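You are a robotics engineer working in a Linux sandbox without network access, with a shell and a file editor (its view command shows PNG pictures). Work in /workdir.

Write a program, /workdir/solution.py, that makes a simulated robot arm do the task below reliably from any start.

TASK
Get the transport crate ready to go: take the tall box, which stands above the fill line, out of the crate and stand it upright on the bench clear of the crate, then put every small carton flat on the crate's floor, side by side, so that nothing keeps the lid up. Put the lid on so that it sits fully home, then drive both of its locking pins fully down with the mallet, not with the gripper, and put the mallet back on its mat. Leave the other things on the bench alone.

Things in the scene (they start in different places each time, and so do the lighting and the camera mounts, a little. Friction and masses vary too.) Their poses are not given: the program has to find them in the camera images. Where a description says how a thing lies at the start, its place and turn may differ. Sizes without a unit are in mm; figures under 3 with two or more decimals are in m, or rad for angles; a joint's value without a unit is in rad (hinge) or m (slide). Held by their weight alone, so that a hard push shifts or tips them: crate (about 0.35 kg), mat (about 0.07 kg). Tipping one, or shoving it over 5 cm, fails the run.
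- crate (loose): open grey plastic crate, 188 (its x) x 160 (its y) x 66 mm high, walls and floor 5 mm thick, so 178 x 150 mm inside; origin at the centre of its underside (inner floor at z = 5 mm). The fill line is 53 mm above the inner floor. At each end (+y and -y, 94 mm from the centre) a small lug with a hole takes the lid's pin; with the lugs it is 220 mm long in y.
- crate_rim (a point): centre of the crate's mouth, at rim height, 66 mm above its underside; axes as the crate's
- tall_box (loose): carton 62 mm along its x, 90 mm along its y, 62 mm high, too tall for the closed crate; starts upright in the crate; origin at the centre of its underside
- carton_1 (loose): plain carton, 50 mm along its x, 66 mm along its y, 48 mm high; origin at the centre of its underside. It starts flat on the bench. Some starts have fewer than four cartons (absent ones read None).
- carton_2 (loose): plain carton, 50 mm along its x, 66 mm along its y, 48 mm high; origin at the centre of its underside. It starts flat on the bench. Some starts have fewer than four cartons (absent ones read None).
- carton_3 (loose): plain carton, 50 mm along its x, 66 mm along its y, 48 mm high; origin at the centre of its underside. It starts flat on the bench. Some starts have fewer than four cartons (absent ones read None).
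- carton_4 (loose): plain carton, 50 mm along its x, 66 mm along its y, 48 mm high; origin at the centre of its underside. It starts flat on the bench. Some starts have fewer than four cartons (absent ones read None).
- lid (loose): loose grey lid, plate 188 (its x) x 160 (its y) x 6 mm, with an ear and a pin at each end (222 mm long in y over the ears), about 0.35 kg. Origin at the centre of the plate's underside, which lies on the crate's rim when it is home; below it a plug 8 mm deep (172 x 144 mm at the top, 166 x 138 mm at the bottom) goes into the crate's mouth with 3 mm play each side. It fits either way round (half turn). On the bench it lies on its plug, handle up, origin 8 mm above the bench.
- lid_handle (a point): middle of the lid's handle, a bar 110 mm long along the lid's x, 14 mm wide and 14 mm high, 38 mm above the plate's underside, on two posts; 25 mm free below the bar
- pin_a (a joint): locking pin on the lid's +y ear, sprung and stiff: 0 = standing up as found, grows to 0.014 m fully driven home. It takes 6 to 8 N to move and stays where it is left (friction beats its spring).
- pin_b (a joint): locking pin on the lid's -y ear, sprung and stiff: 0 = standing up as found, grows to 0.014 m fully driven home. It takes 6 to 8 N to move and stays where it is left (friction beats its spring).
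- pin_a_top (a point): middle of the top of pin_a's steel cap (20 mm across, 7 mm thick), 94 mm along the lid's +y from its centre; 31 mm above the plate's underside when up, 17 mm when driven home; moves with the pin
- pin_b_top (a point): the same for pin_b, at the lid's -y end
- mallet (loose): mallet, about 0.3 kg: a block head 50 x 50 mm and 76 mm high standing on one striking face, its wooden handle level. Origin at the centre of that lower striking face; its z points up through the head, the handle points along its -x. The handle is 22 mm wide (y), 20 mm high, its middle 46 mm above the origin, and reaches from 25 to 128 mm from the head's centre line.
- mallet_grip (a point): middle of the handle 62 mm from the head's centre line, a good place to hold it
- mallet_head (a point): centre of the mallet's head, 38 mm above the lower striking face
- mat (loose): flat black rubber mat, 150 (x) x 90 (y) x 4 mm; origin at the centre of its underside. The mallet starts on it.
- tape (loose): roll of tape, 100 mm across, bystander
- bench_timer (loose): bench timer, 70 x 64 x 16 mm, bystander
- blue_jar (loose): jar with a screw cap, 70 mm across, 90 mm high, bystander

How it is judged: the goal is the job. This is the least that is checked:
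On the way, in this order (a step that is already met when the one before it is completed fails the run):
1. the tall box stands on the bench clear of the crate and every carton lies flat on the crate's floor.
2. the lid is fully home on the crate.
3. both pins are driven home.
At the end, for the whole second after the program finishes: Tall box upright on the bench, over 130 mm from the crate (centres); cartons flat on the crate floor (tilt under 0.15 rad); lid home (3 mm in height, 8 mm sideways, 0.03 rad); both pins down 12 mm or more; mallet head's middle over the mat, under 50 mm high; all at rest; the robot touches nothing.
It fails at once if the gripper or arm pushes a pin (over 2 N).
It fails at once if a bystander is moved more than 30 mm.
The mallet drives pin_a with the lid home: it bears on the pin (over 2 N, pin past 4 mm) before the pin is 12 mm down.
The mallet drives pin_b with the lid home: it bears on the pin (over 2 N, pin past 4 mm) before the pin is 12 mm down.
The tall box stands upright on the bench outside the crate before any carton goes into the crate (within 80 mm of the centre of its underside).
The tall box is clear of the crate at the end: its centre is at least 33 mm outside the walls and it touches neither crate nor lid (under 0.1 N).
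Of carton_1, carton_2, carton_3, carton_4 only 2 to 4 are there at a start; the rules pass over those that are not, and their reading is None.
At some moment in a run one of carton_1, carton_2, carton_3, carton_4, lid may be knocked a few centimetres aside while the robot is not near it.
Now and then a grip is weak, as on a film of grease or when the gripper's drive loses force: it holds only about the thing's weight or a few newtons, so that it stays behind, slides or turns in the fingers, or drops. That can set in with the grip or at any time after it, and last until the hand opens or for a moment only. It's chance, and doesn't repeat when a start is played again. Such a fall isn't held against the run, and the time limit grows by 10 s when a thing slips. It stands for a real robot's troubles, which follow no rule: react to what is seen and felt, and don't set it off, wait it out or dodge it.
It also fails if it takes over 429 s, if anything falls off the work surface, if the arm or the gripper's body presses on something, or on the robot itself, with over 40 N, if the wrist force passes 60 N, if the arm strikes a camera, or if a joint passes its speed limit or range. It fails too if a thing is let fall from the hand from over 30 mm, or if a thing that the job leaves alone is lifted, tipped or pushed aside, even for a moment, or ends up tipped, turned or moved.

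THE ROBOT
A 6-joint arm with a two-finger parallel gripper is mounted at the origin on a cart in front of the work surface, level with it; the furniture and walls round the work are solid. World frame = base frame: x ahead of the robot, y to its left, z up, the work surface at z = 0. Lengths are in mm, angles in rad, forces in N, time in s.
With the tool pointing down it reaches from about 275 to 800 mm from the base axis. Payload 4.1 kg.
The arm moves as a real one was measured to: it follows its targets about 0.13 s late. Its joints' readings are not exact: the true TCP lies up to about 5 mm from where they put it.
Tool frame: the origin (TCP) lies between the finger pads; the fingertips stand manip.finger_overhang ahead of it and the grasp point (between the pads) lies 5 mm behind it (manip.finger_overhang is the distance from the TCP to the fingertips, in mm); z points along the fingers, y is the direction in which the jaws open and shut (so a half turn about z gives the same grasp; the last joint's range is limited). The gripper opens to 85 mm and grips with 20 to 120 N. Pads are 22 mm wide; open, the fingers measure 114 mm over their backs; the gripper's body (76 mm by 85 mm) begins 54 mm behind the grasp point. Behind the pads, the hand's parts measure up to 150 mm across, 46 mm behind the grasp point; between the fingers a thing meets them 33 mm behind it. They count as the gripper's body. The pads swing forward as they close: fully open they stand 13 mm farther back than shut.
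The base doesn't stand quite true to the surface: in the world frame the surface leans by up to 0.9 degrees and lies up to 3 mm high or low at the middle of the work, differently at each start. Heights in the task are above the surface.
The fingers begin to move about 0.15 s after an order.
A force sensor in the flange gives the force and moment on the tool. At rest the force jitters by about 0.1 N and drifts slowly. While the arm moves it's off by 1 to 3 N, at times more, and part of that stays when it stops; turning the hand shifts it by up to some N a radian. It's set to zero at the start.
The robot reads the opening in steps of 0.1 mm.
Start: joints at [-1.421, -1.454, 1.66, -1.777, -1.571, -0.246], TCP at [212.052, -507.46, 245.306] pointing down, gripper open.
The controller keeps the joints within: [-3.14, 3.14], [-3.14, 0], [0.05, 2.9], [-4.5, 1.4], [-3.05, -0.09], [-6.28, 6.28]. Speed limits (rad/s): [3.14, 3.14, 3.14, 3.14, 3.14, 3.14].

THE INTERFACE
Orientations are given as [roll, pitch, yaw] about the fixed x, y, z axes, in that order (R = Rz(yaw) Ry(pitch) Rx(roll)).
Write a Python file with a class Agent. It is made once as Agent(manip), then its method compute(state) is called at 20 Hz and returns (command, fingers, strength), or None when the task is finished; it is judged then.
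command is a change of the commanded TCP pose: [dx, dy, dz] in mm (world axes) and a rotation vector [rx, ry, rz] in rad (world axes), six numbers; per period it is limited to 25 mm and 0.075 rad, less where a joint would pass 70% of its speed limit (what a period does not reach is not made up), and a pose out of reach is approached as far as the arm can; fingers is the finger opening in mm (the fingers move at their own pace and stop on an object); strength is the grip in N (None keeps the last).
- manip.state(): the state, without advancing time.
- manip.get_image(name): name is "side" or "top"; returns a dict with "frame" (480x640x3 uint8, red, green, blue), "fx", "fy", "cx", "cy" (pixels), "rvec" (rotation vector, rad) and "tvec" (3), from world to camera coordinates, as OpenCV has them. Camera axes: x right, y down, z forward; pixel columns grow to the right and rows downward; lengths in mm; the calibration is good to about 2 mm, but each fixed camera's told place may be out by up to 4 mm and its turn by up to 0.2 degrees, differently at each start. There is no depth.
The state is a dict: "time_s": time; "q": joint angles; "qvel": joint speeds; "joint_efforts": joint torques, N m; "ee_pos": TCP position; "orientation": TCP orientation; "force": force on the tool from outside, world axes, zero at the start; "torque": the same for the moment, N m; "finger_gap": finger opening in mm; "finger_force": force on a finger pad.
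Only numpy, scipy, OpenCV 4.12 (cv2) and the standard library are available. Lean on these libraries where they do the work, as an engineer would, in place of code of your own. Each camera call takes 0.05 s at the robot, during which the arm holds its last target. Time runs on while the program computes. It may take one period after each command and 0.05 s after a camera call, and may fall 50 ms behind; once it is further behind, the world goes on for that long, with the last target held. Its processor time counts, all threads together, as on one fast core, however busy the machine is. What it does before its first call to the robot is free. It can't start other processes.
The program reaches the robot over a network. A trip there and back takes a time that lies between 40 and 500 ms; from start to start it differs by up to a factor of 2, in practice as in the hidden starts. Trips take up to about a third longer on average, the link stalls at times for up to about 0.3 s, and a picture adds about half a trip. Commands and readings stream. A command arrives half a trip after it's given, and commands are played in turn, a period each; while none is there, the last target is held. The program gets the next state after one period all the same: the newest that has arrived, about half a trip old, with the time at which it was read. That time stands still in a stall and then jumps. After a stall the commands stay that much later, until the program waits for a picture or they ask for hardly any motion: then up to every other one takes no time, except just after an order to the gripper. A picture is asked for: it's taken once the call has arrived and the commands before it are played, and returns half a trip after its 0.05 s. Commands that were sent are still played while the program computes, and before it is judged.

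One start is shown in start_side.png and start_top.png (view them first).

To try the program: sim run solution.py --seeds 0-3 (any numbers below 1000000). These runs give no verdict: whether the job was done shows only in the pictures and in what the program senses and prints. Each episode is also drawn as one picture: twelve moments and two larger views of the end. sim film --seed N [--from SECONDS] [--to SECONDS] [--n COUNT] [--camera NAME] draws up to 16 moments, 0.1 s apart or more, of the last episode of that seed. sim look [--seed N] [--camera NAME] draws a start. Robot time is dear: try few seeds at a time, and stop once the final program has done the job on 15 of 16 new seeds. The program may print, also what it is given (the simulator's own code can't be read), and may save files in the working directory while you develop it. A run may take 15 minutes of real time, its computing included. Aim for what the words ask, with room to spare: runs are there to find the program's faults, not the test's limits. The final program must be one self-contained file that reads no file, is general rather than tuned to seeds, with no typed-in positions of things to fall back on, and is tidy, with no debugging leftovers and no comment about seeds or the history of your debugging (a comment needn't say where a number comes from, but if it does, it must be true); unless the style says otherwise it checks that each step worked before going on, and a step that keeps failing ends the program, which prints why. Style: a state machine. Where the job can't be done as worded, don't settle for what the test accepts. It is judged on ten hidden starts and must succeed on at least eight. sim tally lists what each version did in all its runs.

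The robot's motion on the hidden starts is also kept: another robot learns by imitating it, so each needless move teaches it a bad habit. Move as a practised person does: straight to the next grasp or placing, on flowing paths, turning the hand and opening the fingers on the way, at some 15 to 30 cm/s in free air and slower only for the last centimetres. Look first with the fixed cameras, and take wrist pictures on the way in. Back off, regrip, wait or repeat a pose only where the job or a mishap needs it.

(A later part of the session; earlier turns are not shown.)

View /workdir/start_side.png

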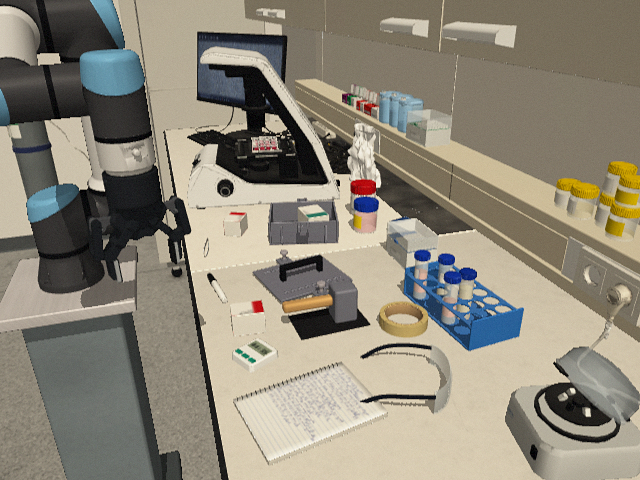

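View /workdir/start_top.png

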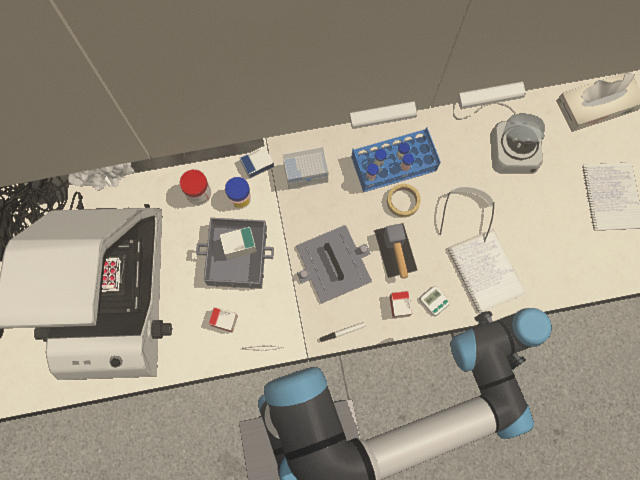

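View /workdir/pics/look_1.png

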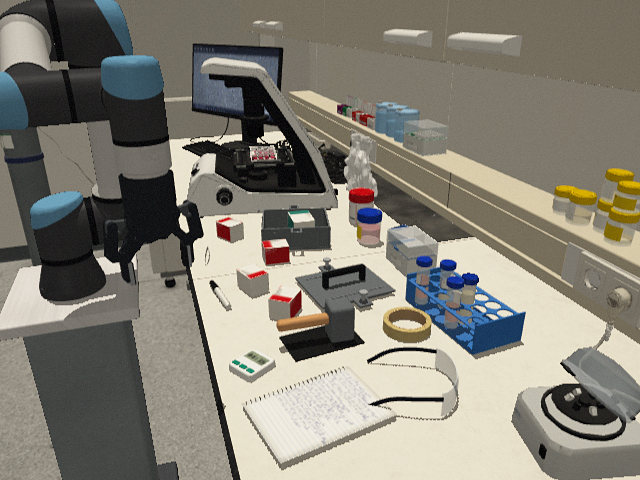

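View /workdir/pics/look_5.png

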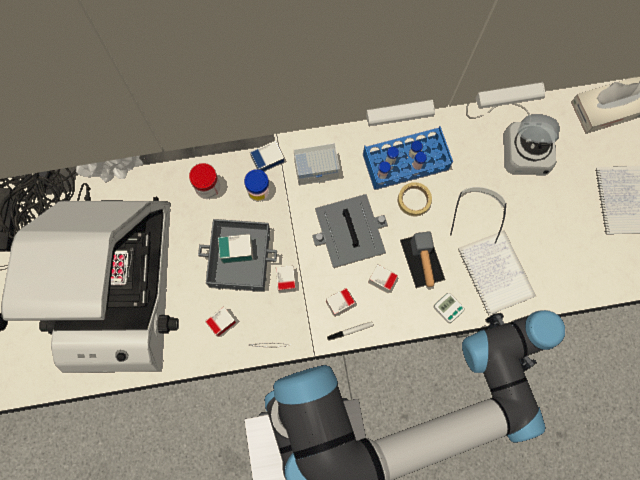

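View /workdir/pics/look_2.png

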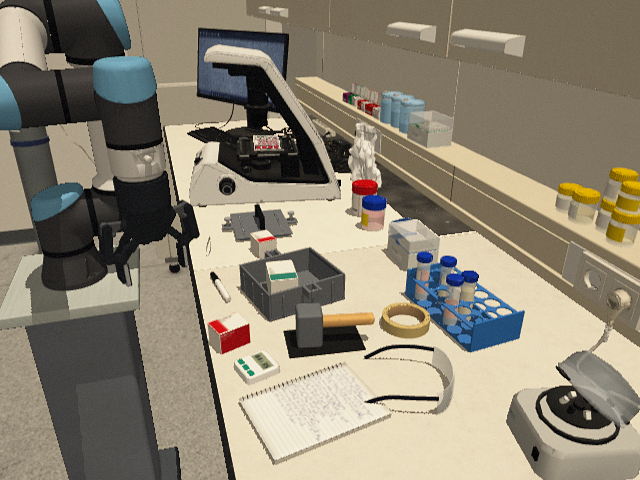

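```bash
cd /workdir; mkdir -p data dev; cat > dev/capture.py <<'E'
import pickle, time, os, glob
import numpy as np
class Agent:
    def __init__(self, manip):
        self.m = manip
    def compute(self, s):
        d = {n: self.m.get_image(n) for n in ("top", "side")}
        d2 = {n: self.m.get_image(n) for n in ("top", "side")}
        print(s, self.m.finger_overhang, [a for a in dir(self.m) if not a.startswith('_')])
        print({n:{k:v for k,v in d[n].items() if k!='frame'} for n in d})
        print(self.m.state()['time_s'], os.getcwd())
        pickle.dump((d,d2,s), open("/workdir/data/cap_%d.pkl" % (time.time()*1000), "wb"))
        return None
E
time sim run dev/capture.py --seeds 0-3; ls data pics
```

```text
seed 0: ran (3.27 s)
  peaks (forces smoothed over 0.04 s; joint_speed as a share of its limit): {'wrist_N': 0.02, 'joint_speed': 0.0}
  printed:
    {'time_s': 0.0, 'q': array([-1.421112, -1.4535  ,  1.66002 , -1.777296, -1.5708  , -0.24612 ]), 'qvel': array([ 0.00119663, -0.00091822, -0.00278571, -0.00159867, -0.00249222,
           -0.00019147]), 'joint_efforts': array([-1.51183819e-01, -2.78682932e+01, -2.26938462e+01, -2.52377722e+00,
           -4.19130530e-03,  1.36677866e-03]), 'ee_pos': array([ 212.04474238, -507.45447186,  245.29605394]), 'orientation': array([-3.14159126e+00,  2.06091977e-05, -1.17499200e+00]), 'force': array([0., 0., 0.]), 'torque': array([-7.07645476e-05, -9.95679792e-04,  6.02297061e-04]), 'finger_force': 0.0, 'finger_gap': 85.36200000000001} 14.0 ['MotionError', 'finger_overhang', 'get_image', 'state']
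    {'top': {'fx': 628.1712733122757, 'fy': 628.1712733122757, 'cx': 310.525864486413, 'cy': 249.37499637323896, 'rvec': array([ 1.90437885, -2.26712083,  0.28172747]), 'tvec': array([1.02226632e+00, 5.81230617e+02, 1.68811290e+03])}, 'side': {'fx': 530.4358291189837, 'fy': 530.4358291189837, 'cx': 304.54687298921306, 'cy': 247.93352639122222, 'rvec': array([ 1.96447512, -0.30634826,  0.16798695]), 'tvec': array([-567.6327176 ,   97.15050826, 1305.82713535])}}
    1.8167 /workdir
seed 1: ran (2.98 s)
  peaks (forces smoothed over 0.04 s; joint_speed as a share of its limit): {'wrist_N': 0.02, 'joint_speed': 0.0}
  printed:
    {'time_s': 0.0, 'q': array([-1.4211  , -1.4535  ,  1.660008, -1.777308, -1.5708  , -0.246096]), 'qvel': array([-0.00044419,  0.00056141, -0.00326399,  0.00047342,  0.0025587 ,
            0.00245751]), 'joint_efforts': array([ 3.45148638e-01, -2.81524864e+01, -2.26476226e+01, -2.51128891e+00,
            2.14380316e-02,  3.16911355e-03]), 'ee_pos': array([ 212.05190414, -507.45903704,  245.30305794]), 'orientation': array([ 3.14158820e+00, -2.66767054e-06, -1.17500400e+00]), 'force': array([0., 0., 0.]), 'torque': array([0.0115405 , 0.00769322, 0.00434859]), 'finger_force': 0.0, 'finger_gap': 85.36200000000001} 14.0 ['MotionError', 'finger_overhang', 'get_image', 'state']
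    {'top': {'fx': 628.1712733122757, 'fy': 628.1712733122757, 'cx': 310.525864486413, 'cy': 249.37499637323896, 'rvec': array([ 1.84948389, -2.34766054,  0.26296197]), 'tvec': array([  13.47500166,  556.09373001, 1696.9695699 ])}, 'side': {'fx': 530.4358291189837, 'fy': 530.4358291189837, 'cx': 304.54687298921306, 'cy': 247.93352639122222, 'rvec': array([ 2.01140427, -0.29605159,  0.15423542]), 'tvec': array([-571.28290935,   72.03638854, 1316.2641476 ])}}
    1.5583 /workdir
seed 2: ran (3.2 s)
  peaks (forces smoothed over 0.04 s; joint_speed as a share of its limit): {'wrist_N': 0.02, 'joint_speed': 0.0}
  printed:
    {'time_s': 0.0, 'q': array([-1.421088, -1.453488,  1.660008, -1.777296, -1.570812, -0.246084]), 'qvel': array([-0.00103007, -0.00130213,  0.00145066,  0.00162726,  0.00140693,
           -0.0021718 ]), 'joint_efforts': array([-2.67452386e-01, -2.78134949e+01, -2.27030176e+01, -2.52634815e+00,
           -9.11005638e-03, -2.44029406e-03]), 'ee_pos': array([ 212.05459868, -507.45485521,  245.2954571 ]), 'orientation': array([ 3.14158240e+00,  2.35325415e-05, -1.17500400e+00]), 'force': array([0., 0., 0.]), 'torque': array([-0.00017716,  0.00167658,  0.0012643 ]), 'finger_force': 0.0, 'finger_gap': 85.36200000000001} 14.0 ['MotionError', 'finger_overhang', 'get_image', 'state']
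    {'top': {'fx': 628.1712733122757, 'fy': 628.1712733122757, 'cx': 310.525864486413, 'cy': 249.37499637323896, 'rvec': array([ 1.86884354, -2.29123054,  0.26897615]), 'tvec': array([   2.94331556,  567.51873641, 1712.11210478])}, 'side': {'fx': 530.4358291189837, 'fy': 530.4358291189837, 'cx': 304.54687298921306, 'cy': 247.93352639122222, 'rvec': array([ 1.96065781, -0.28954718,  0.16571968]), 'tvec': array([-576.04035953,  111.11746767, 1312.14930902])}}
    1.7583 /workdir
seed 3: ran (3.57 s)
  peaks (forces smoothed over 0.04 s; joint_speed as a share of its limit): {'wrist_N': 0.02, 'joint_speed': 0.0}
  printed:
    {'time_s': 0.0, 'q': array([-1.4211  , -1.4535  ,  1.659996, -1.777296, -1.570788, -0.246096]), 'qvel': array([-1.09967910e-03,  1.74750393e-03,  4.27243855e-04,  1.35658474e-03,
           -4.17832501e-05, -1.76548168e-03]), 'joint_efforts': array([-4.58374886e-01, -2.81211676e+01, -2.26553288e+01, -2.50949519e+00,
           -2.56943854e-02, -4.95296634e-04]), 'ee_pos': array([ 212.05512598, -507.45952652,  245.30766201]), 'orientation': array([-3.14158547e+00, -5.59110393e-06, -1.17500400e+00]), 'force': array([0., 0., 0.]), 'torque': array([-0.00908519,  0.00142299,  0.00692587]), 'finger_force': 0.0, 'finger_gap': 85.36200000000001} 14.0 ['MotionError', 'finger_overhang', 'get_image', 'state']
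    {'top': {'fx': 628.1712733122757, 'fy': 628.1712733122757, 'cx': 310.525864486413, 'cy': 249.37499637323896, 'rvec': array([ 1.90205298, -2.26680973,  0.28317527]), 'tvec': array([ -13.18659735,  564.32221382, 1699.57266054])}, 'side': {'fx': 530.4358291189837, 'fy': 530.4358291189837, 'cx': 304.54687298921306, 'cy': 247.93352639122222, 'rvec': array([ 1.98725864, -0.25241023,  0.21778248]), 'tvec': array([-577.19976191,   50.45081475, 1308.54591253])}}
    2.1 /workdir
4 run
data:
cap_1799218180847.pkl
cap_1799218181454.pkl
cap_1799218182355.pkl
cap_1799218183146.pkl

pics:
look_1.png
look_2.png
look_3.png
look_4.png
look_5.png

real	0m33.889s
user	0m0.050s
sys	0m0.011s
```

```bash
cd /workdir; sed -i 's/^        print.*$//; s/d2 = .*/d2 = None/' dev/capture.py; sim run dev/capture.py --seeds 4-19 | grep -c ran; cd data; i=0; for f in $(ls cap_*.pkl | sort); do mv $f s$i.pkl; i=$((i+1)); done; ls; cd ..
cat > dev/common.py <<'E'
import pickle, numpy as np, cv2
def load(i):
    return pickle.load(open(f'/workdir/data/s{i}.pkl','rb'))
def proj(c, P):
    R=cv2.Rodrigues(np.array(c['rvec']))[0]
    X=np.asarray(P,float)@R.T+c['tvec']
    return np.stack([c['fx']*X[...,0]/X[...,2]+c['cx'], c['fy']*X[...,1]/X[...,2]+c['cy']],-1)
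def ortho(c,z=0,x=(230,830),y=(-450,450),res=1.0):
    xs=np.arange(x[1],x[0],-res); ys=np.arange(y[1],y[0],-res)
    X,Y=np.meshgrid(xs,ys,indexing='ij')
    uv=proj(c,np.stack([X,Y,np.full_like(X,z)],-1)).astype(np.float32)
    return cv2.remap(c['frame'],uv[...,0],uv[...,1],cv2.INTER_CUBIC)
def save(n,im): cv2.imwrite(f'/workdir/pics/{n}.png',im[...,::-1])
E
cat > dev/v1.py <<'E'
from common import *
for k in range(2):
    ims=[]
    for i in range(k*9,k*9+9):
        d,_,s=load(i)
        im=ortho(d['top'],res=1.5); cv2.putText(im,str(i),(5,20),0,0.7,(255,0,0),2); ims.append(im)
    save(f'o{k}',np.vstack([np.hstack(ims[j*3:j*3+3]) for j in range(3)]))
d,d2,s=load(0)
for n in d:
    R=cv2.Rodrigues(d[n]['rvec'])[0]; print(n,-R.T@d[n]['tvec'])
    print((d[n]['frame'].astype(float)-d2[n]['frame']).std())
E
cd dev; python3 v1.py
```

View /workdir/pics/o0.png

View /workdir/pics/o1.png

```text
16
s0.pkl
s1.pkl
s10.pkl
s11.pkl
s12.pkl
s13.pkl
s14.pkl
s15.pkl
s16.pkl
s17.pkl
s18.pkl
s19.pkl
s2.pkl
s3.pkl
s4.pkl
s5.pkl
s6.pkl
s7.pkl
s8.pkl
s9.pkl
top [ 118.22562053  -56.50974563 1798.95619456]
2.2785852435634575
side [  241.0886339  -1278.08767046   611.77902368]
3.2575506450601233
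```

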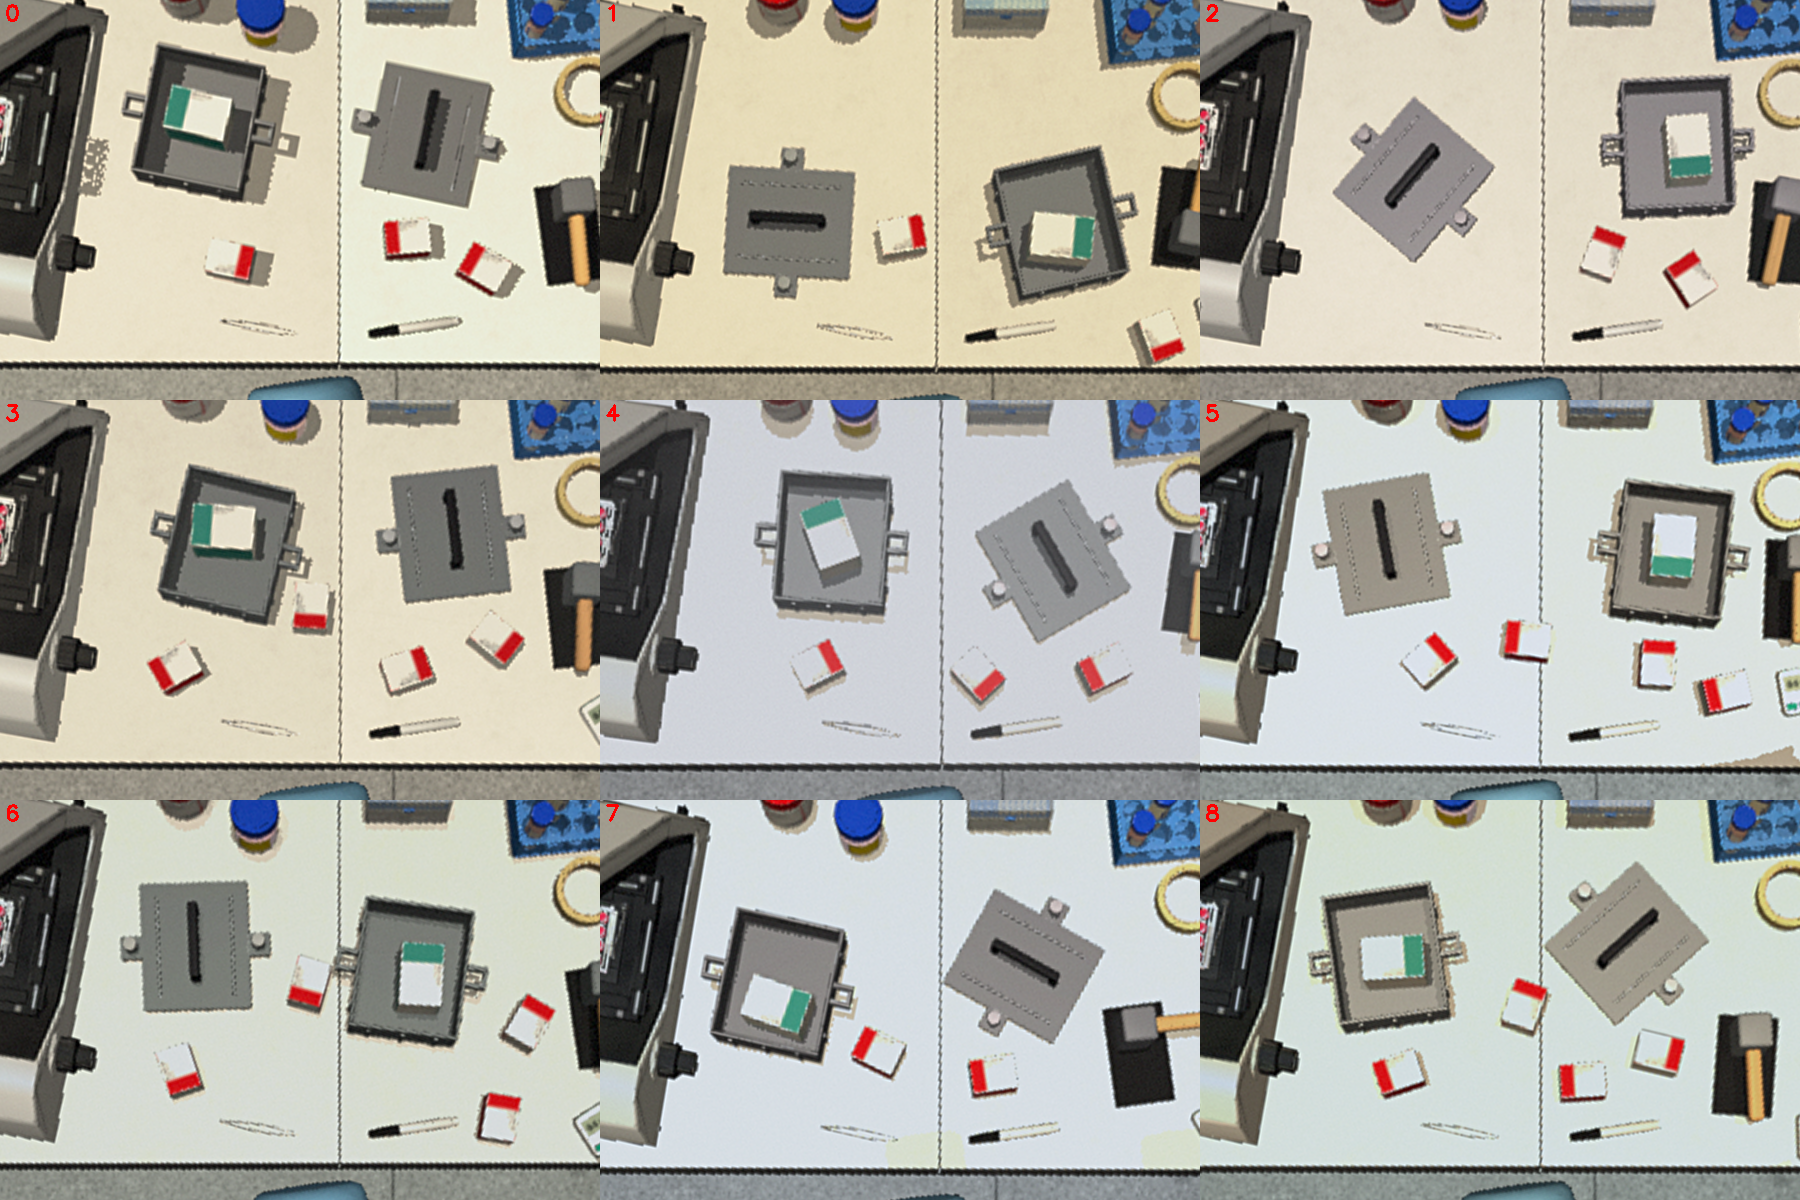

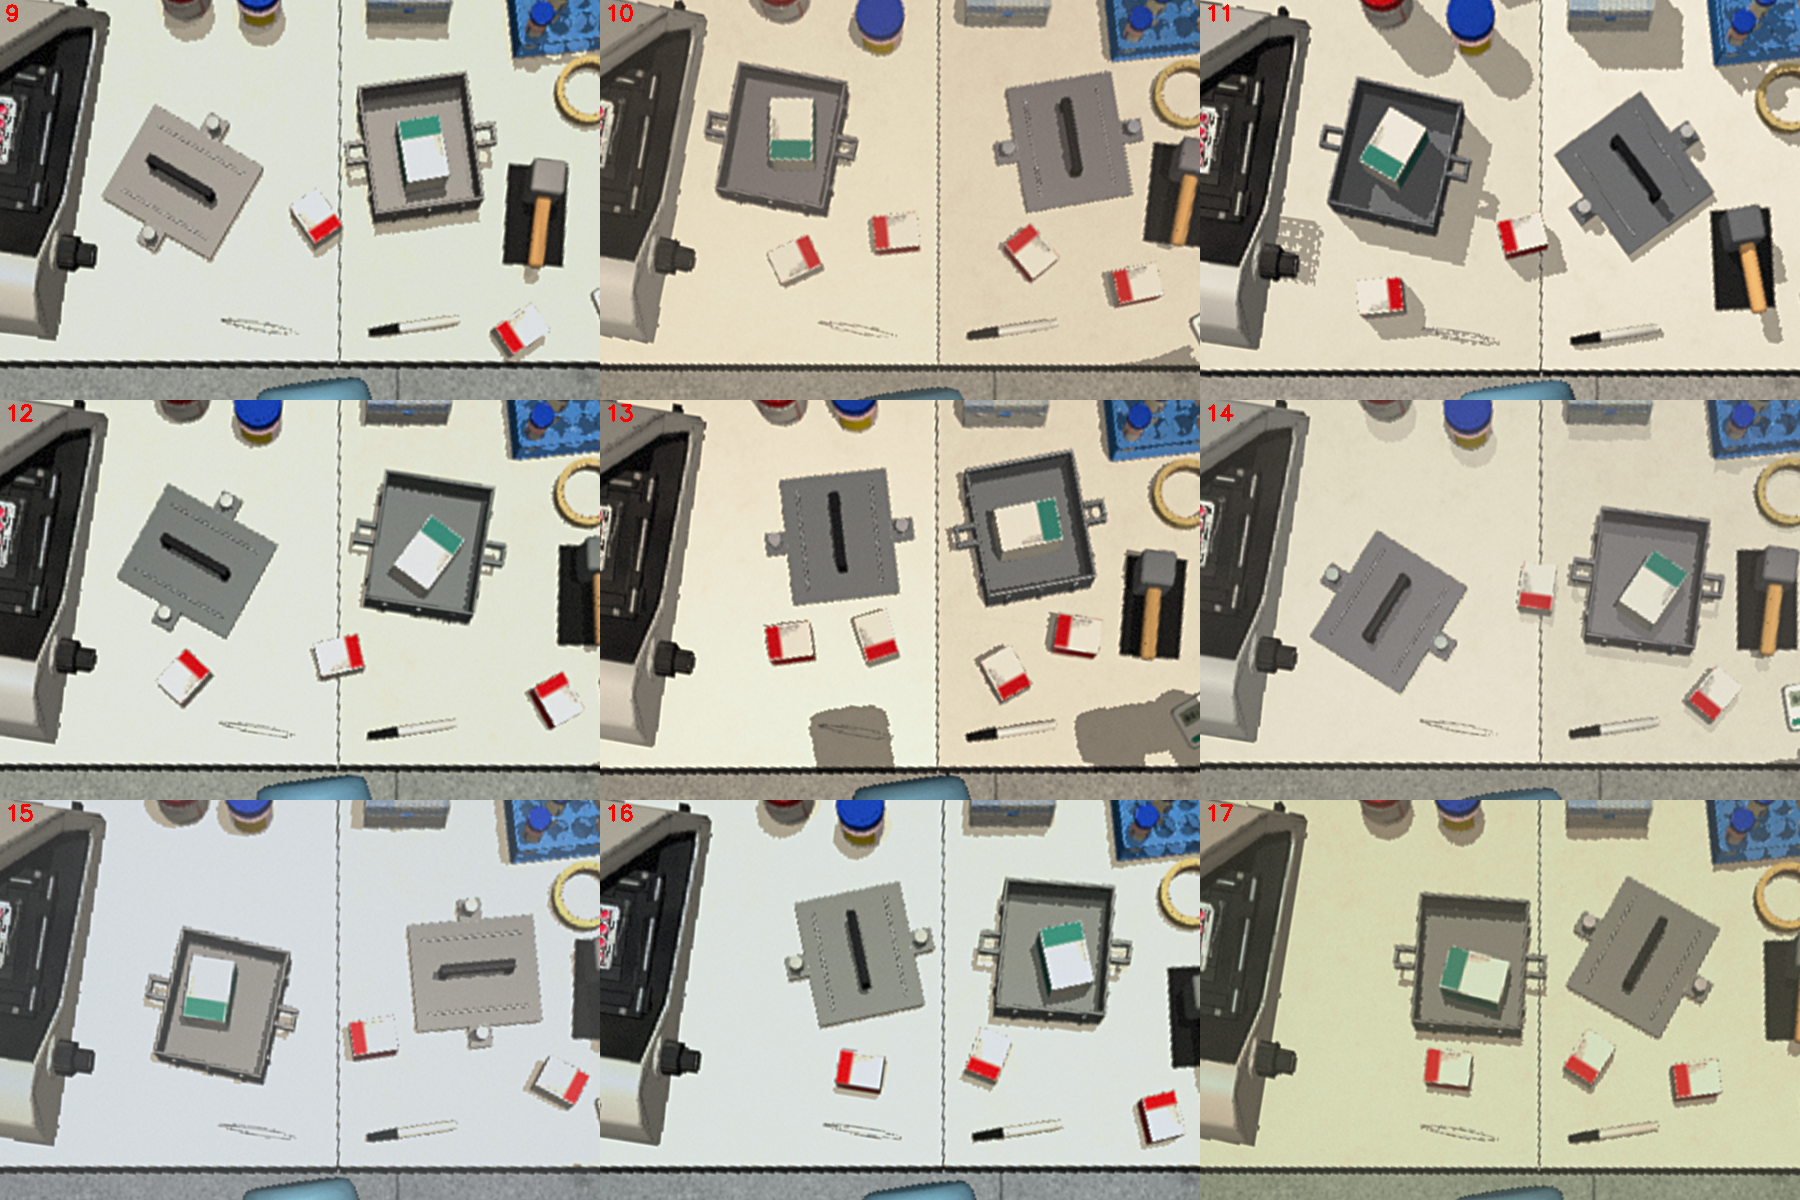

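```bash
cd /workdir/dev; cat > v2.py <<'E'
from common import *
ims=[]
for i in (3,13):
    d,_,s=load(i)
    ims.append(cv2.resize(d['top']['frame'][170:350,170:500],None,fx=5,fy=5,interpolation=cv2.INTER_NEAREST))
save('z0',np.vstack(ims))
ims=[]
for i in (3,13,7,12):
    d,_,s=load(i)
    ims.append(cv2.resize(d['side']['frame'][180:390,180:420],None,fx=4,fy=4,interpolation=cv2.INTER_NEAREST))
save('z1',np.vstack([np.hstack(ims[:2]),np.hstack(ims[2:])]))
ims=[]
for i in range(20):
    d,_,s=load(i)
    im=ortho(d['top'],res=2.5,x=(180,900),y=(-700,450)); cv2.putText(im,str(i),(5,20),0,0.7,(255,0,0),2); ims.append(im)
save('o2',np.vstack([np.hstack(ims[j*4:j*4+4]) for j in range(5)]))
E
python3 v2.py
```

View /workdir/pics/z0.png

View /workdir/pics/z1.png

View /workdir/pics/o2.png

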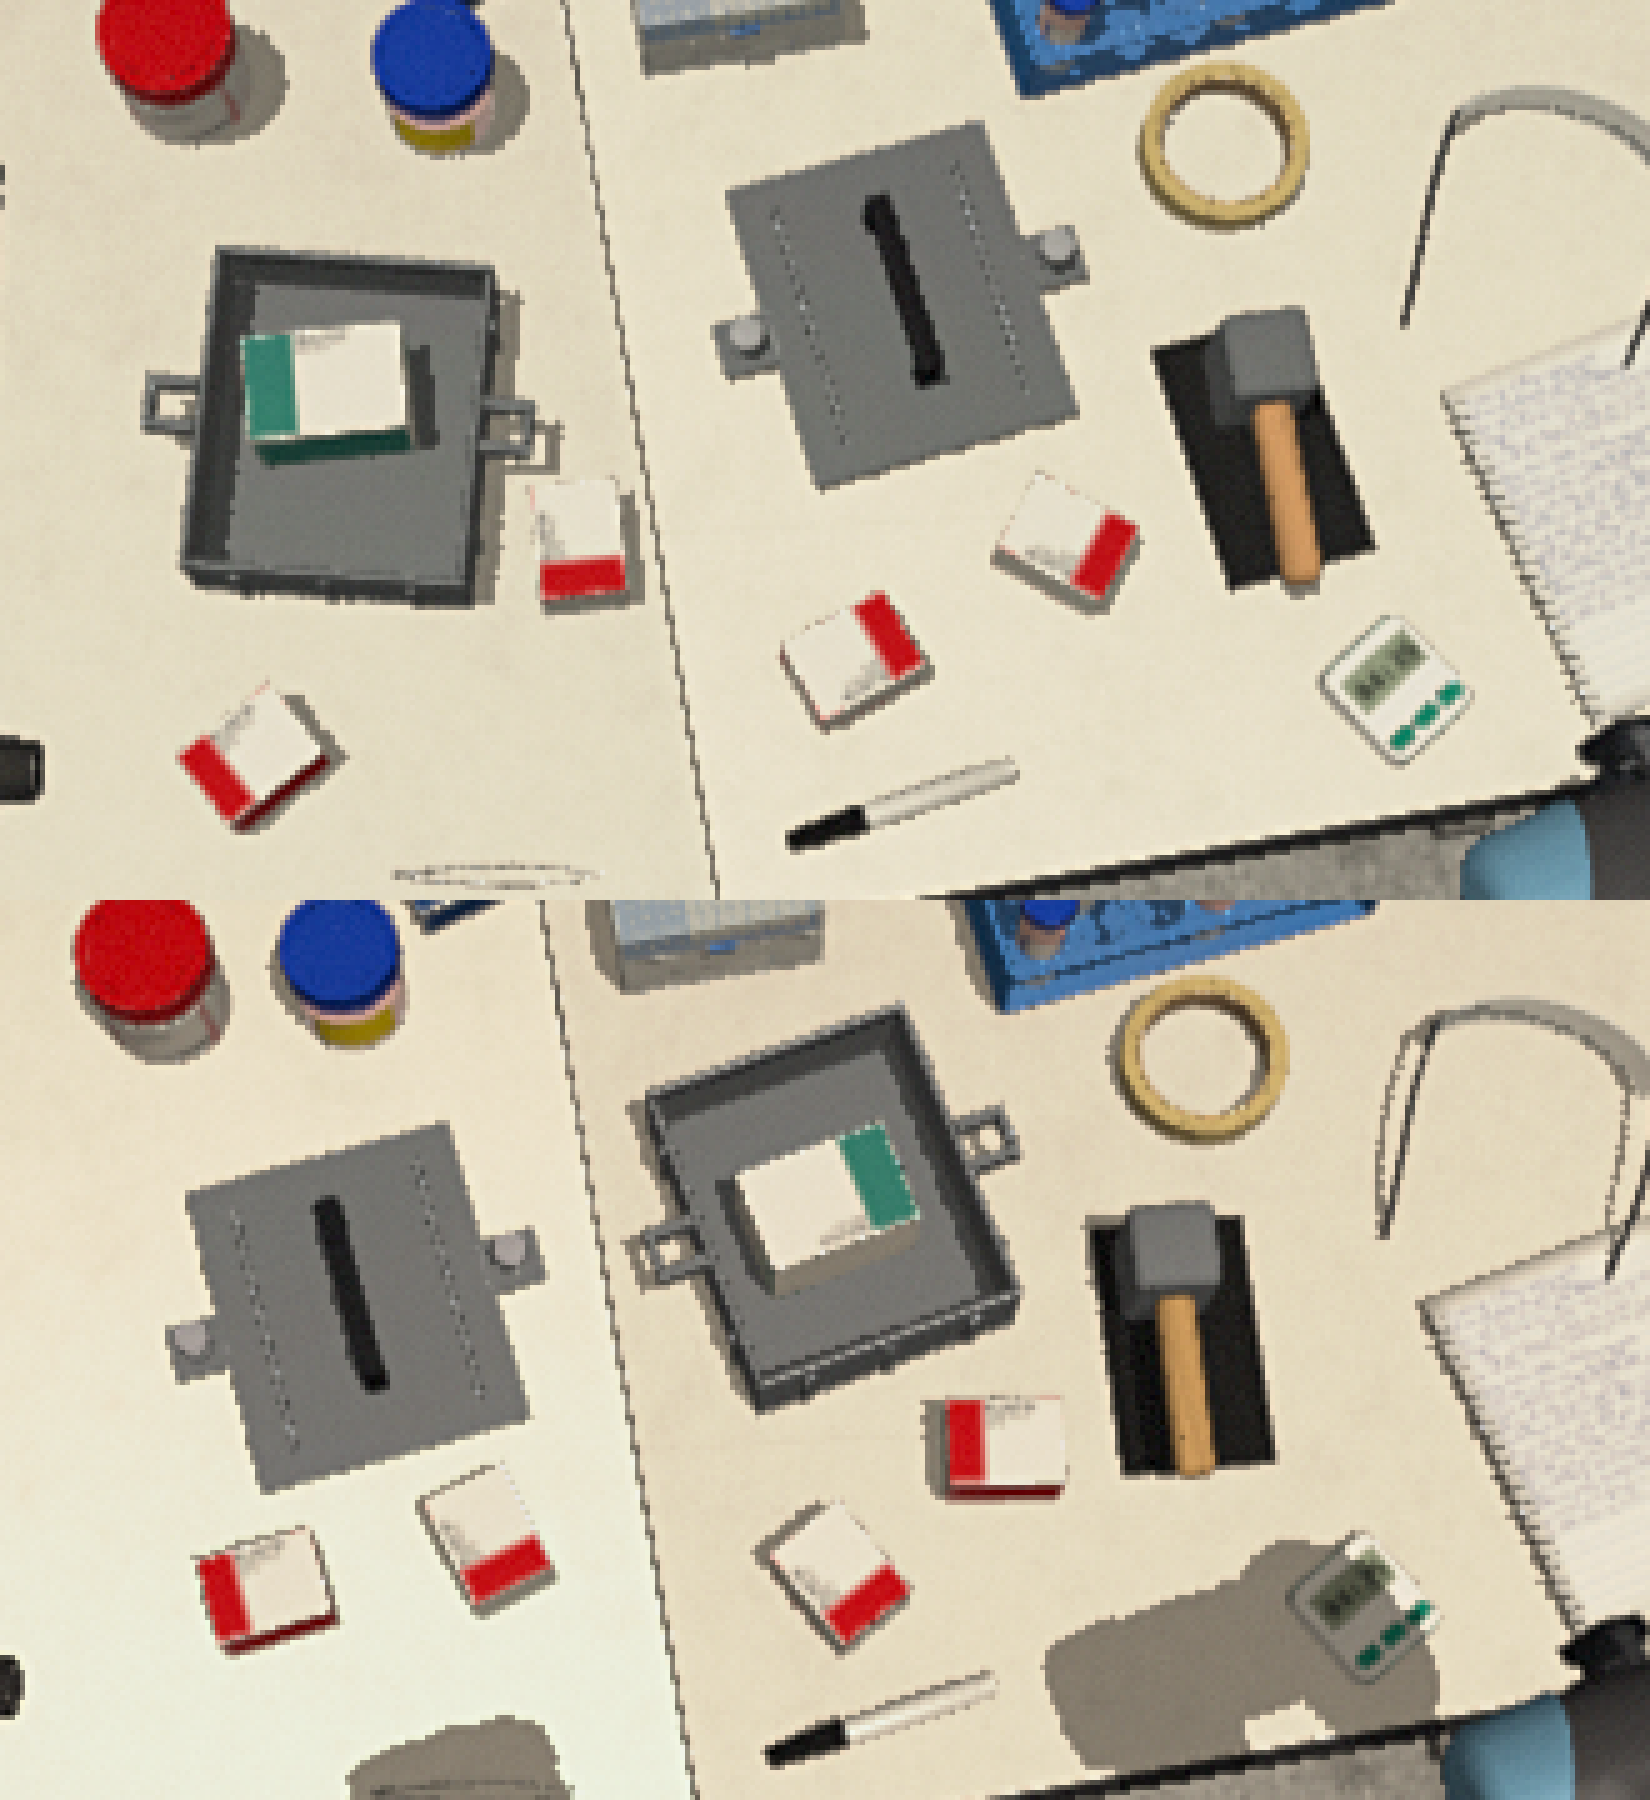

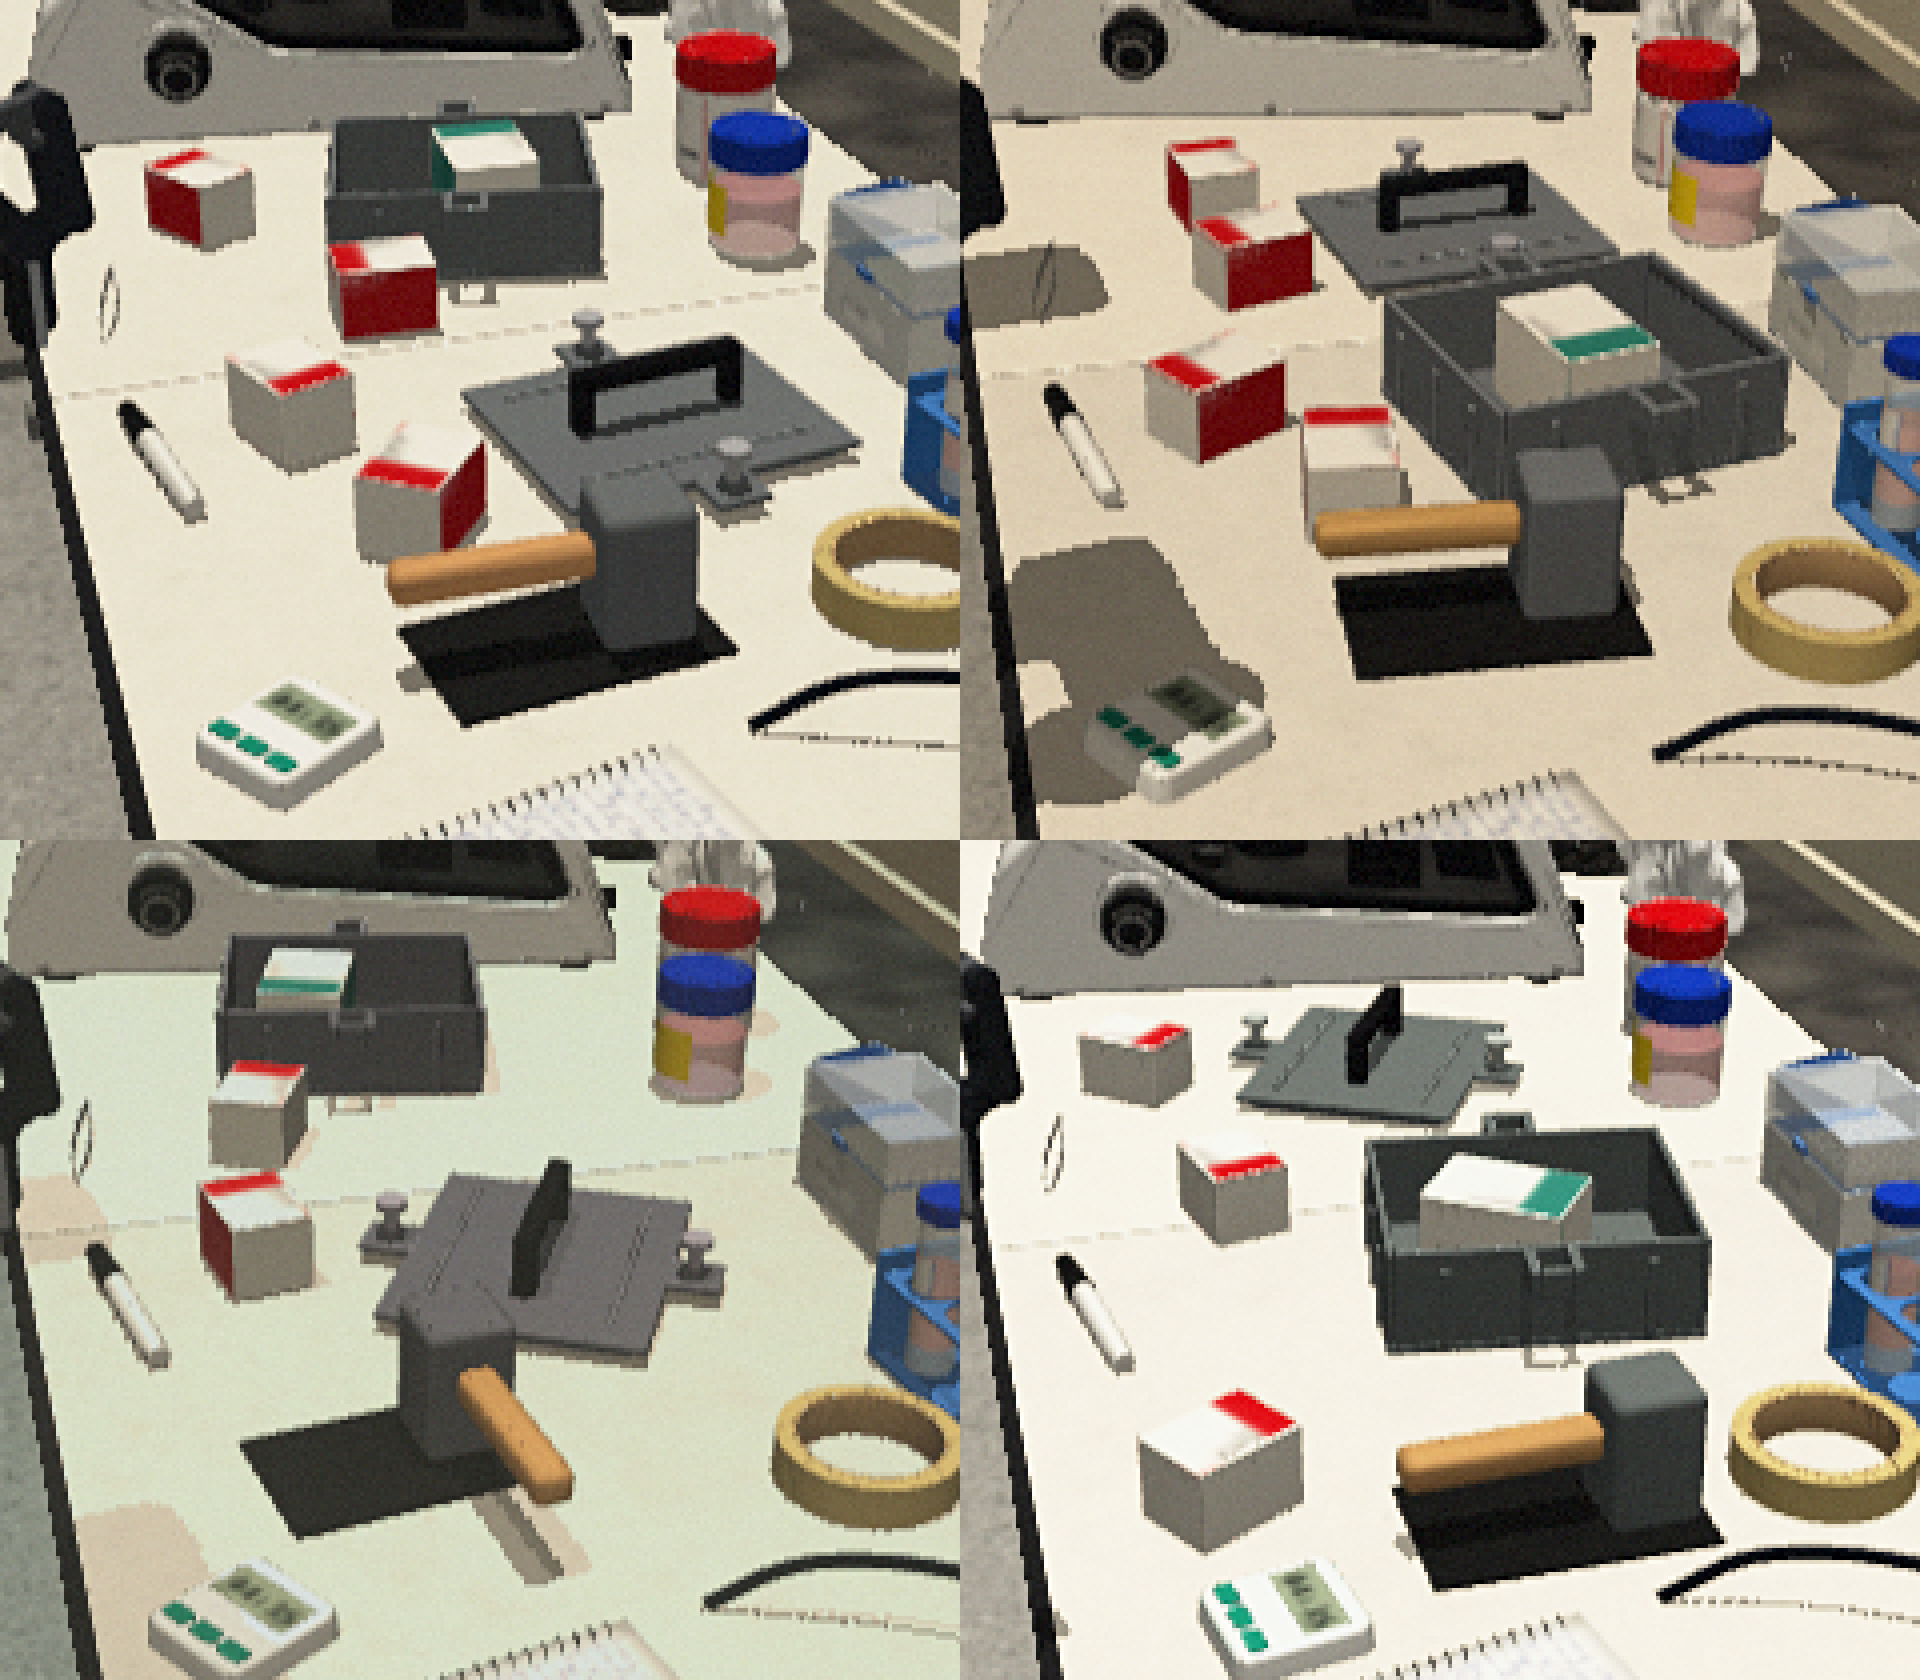

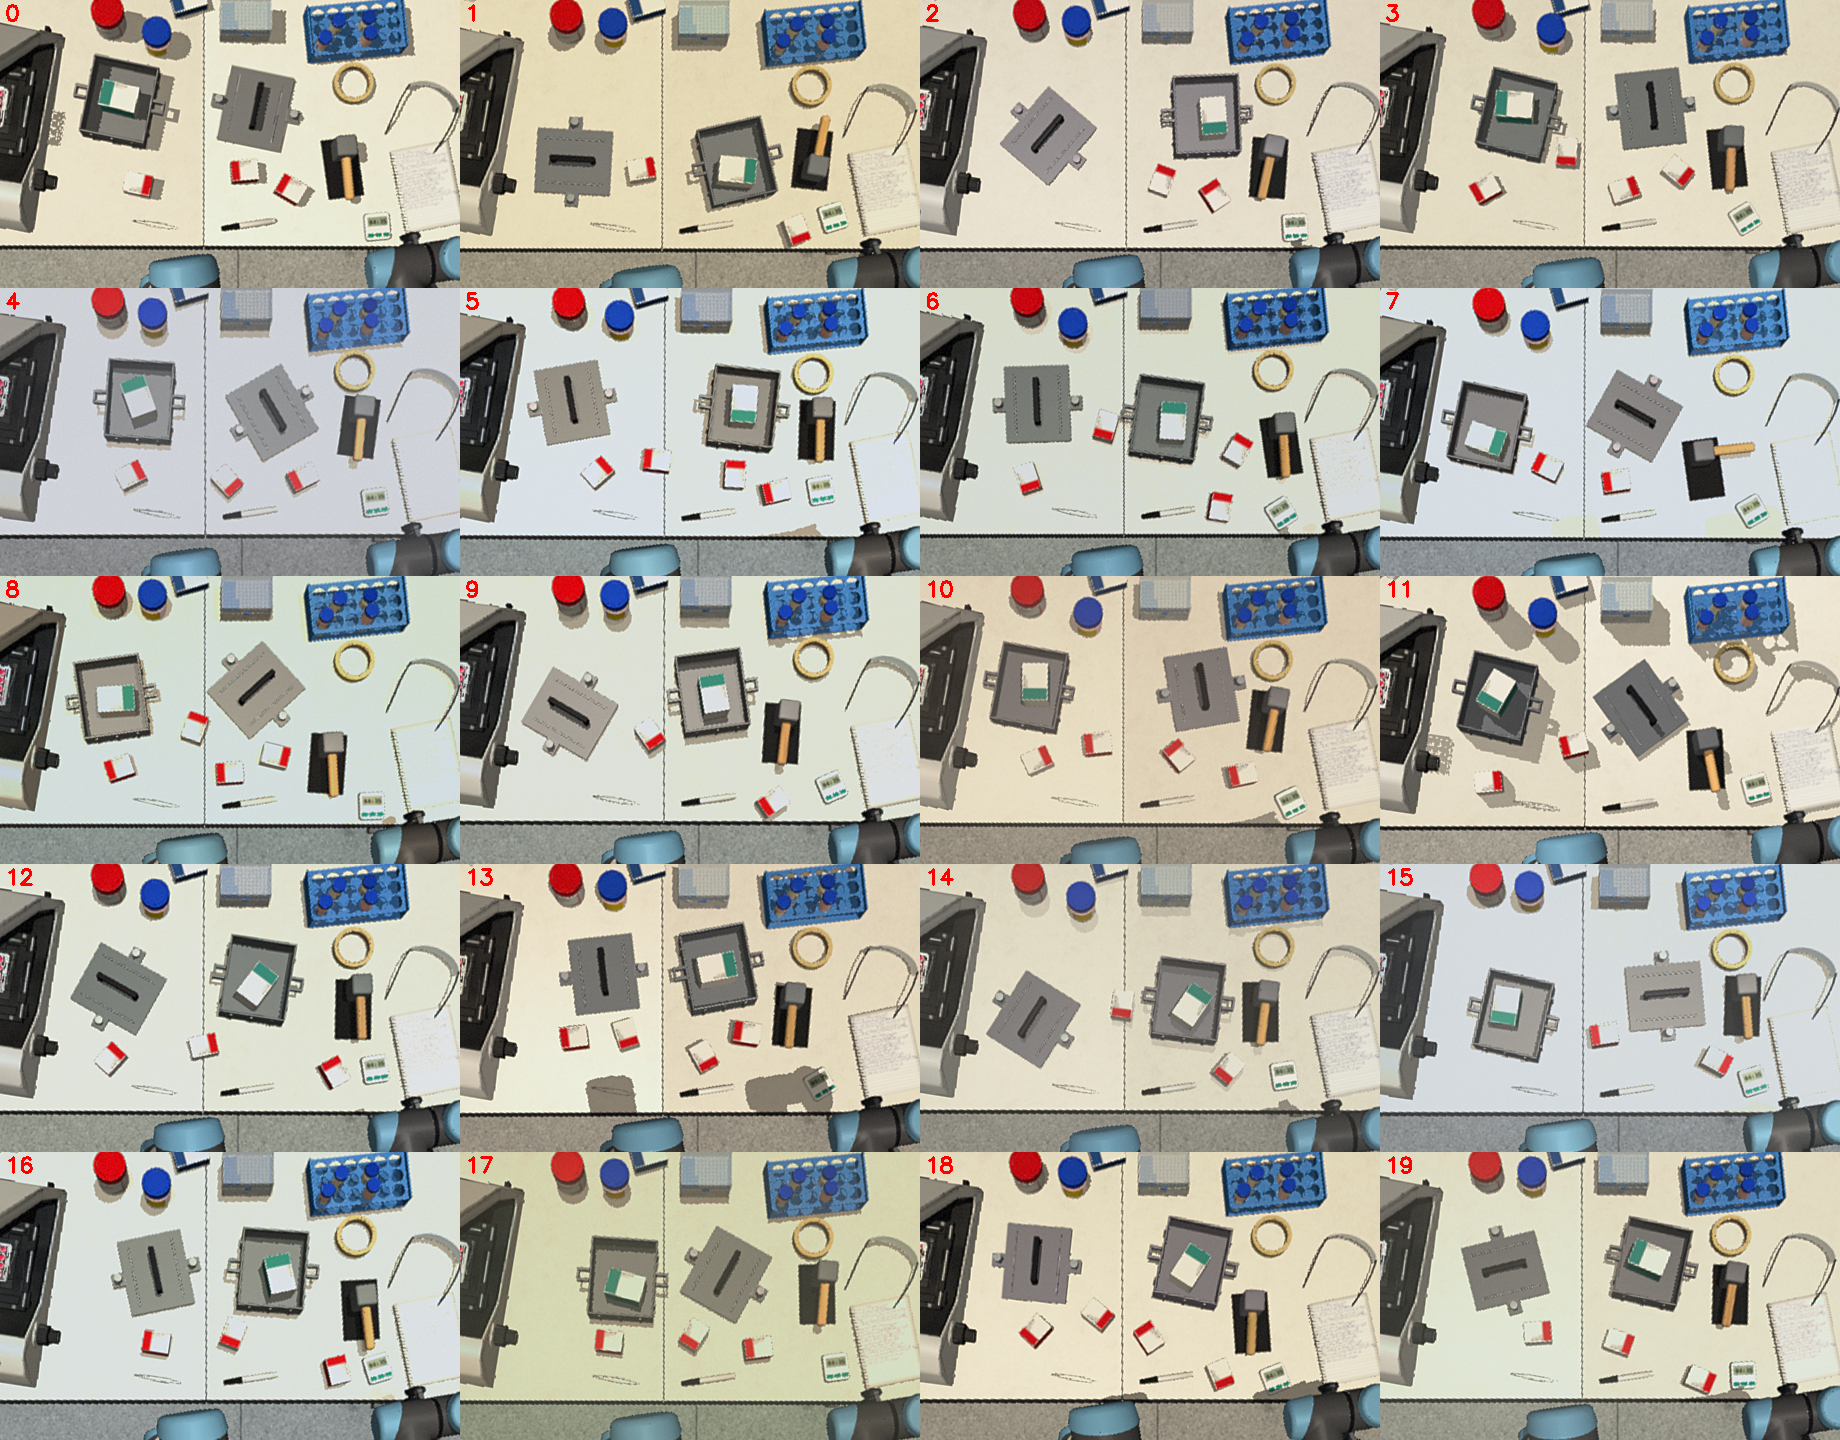

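```bash
cd /workdir; cat > dev/probe.py <<'E'
import pickle, time
import numpy as np
from scipy.spatial.transform import Rotation as Ro
class Agent:
    def __init__(self, manip):
        self.m = manip; self.g=None; self.log=[]; self.pics=[]; self.f=85
    def move(self,p,yaw,v=250):
        p=np.array(p,float); d=p-self.p; dy=yaw-self.yaw
        n=int(max(np.linalg.norm(d)/v*1.5,abs(dy)/1.2*1.5,0.3)*20)+1
        u=np.linspace(0,1,n+1); u=u*u*(3-2*u)
        for k in np.diff(u):
            self.p=self.p+d*k; self.yaw+=dy*k
            yield np.r_[d*k,0,0,dy*k]
    def wait(self,n):
        for _ in range(n): yield np.zeros(6)
    def snap(self):
        yield from self.wait(6)
        d={n:self.m.get_image(n) for n in("top","side")}
        self.pics.append((d,self.m.state(),self.p.copy(),self.yaw))
    def run(self):
        yield from self.snap()
        for p,y,f in [((450,-380,180),-1.0,85),((600,-300,150),0,85),((600,-150,130),1.0,70),((450,-150,130),0,50),((350,-300,130),-1,85),((400,100,130),0,85),((520,180,130),-1.57,85),((650,150,130),0,60),((700,0,200),0.7,30),((540,0,130),0,85),((295,-20,130),0,85),((295,-20,30),0,0)]:
            self.f=f
            yield from self.move(p,y)
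            yield from self.snap()
        f0=self.s['force'][2]
        while self.s['force'][2]-f0<4 and self.p[2]>0:
            self.p[2]-=0.2
            yield np.array([0,0,-0.2,0,0,0])
        yield from self.snap()
        yield from self.wait(10)
        yield from self.move(self.p+[0,0,30],0)
    def compute(self, s):
        self.s=s
        if self.g is None:
            self.p=s['ee_pos'].copy(); self.yaw=s['orientation'][2]; self.g=self.run()
        c=next(self.g,None)
        self.log.append((s,self.p.copy(),self.yaw,self.f))
        if c is None:
            pickle.dump((self.log,self.pics), open("/workdir/data/probe_%d.pkl" % (time.time()*1000), "wb"))
            return None
        return c,self.f,40
E
sim run dev/probe.py --seeds 0-2; ls data pics
```

```text
seed 0: stopped at 37.81 s: the force at the wrist passed 60 N (37.81 s)
  peaks (forces smoothed over 0.04 s; joint_speed as a share of its limit): {'wrist_N': 61.46, 'joint_speed': 0.41}
seed 1: stopped at 35.68 s: the force at the wrist passed 60 N (35.68 s)
  peaks (forces smoothed over 0.04 s; joint_speed as a share of its limit): {'wrist_N': 62.29, 'joint_speed': 0.41}
seed 2: stopped at 38.29 s: the force at the wrist passed 60 N (38.29 s)
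  peaks (forces smoothed over 0.04 s; joint_speed as a share of its limit): {'wrist_N': 60.7, 'joint_speed': 0.41}
seed 0 drawn, picture: /workdir/pics/film_23_0.png
seed 1 drawn, picture: /workdir/pics/film_23_1.png
seed 2 drawn, picture: /workdir/pics/film_23_2.png
3 run
data:
s0.pkl
s1.pkl
s10.pkl
s11.pkl
s12.pkl
s13.pkl
s14.pkl
s15.pkl
s16.pkl
s17.pkl
s18.pkl
s19.pkl
s2.pkl
s3.pkl
s4.pkl
s5.pkl
s6.pkl
s7.pkl
s8.pkl
s9.pkl

pics:
film_23_0.png
film_23_1.png
film_23_2.png
look_1.png
look_2.png
look_3.png
look_4.png
look_5.png
o0.png
o1.png
o2.png
z0.png
z1.png
```

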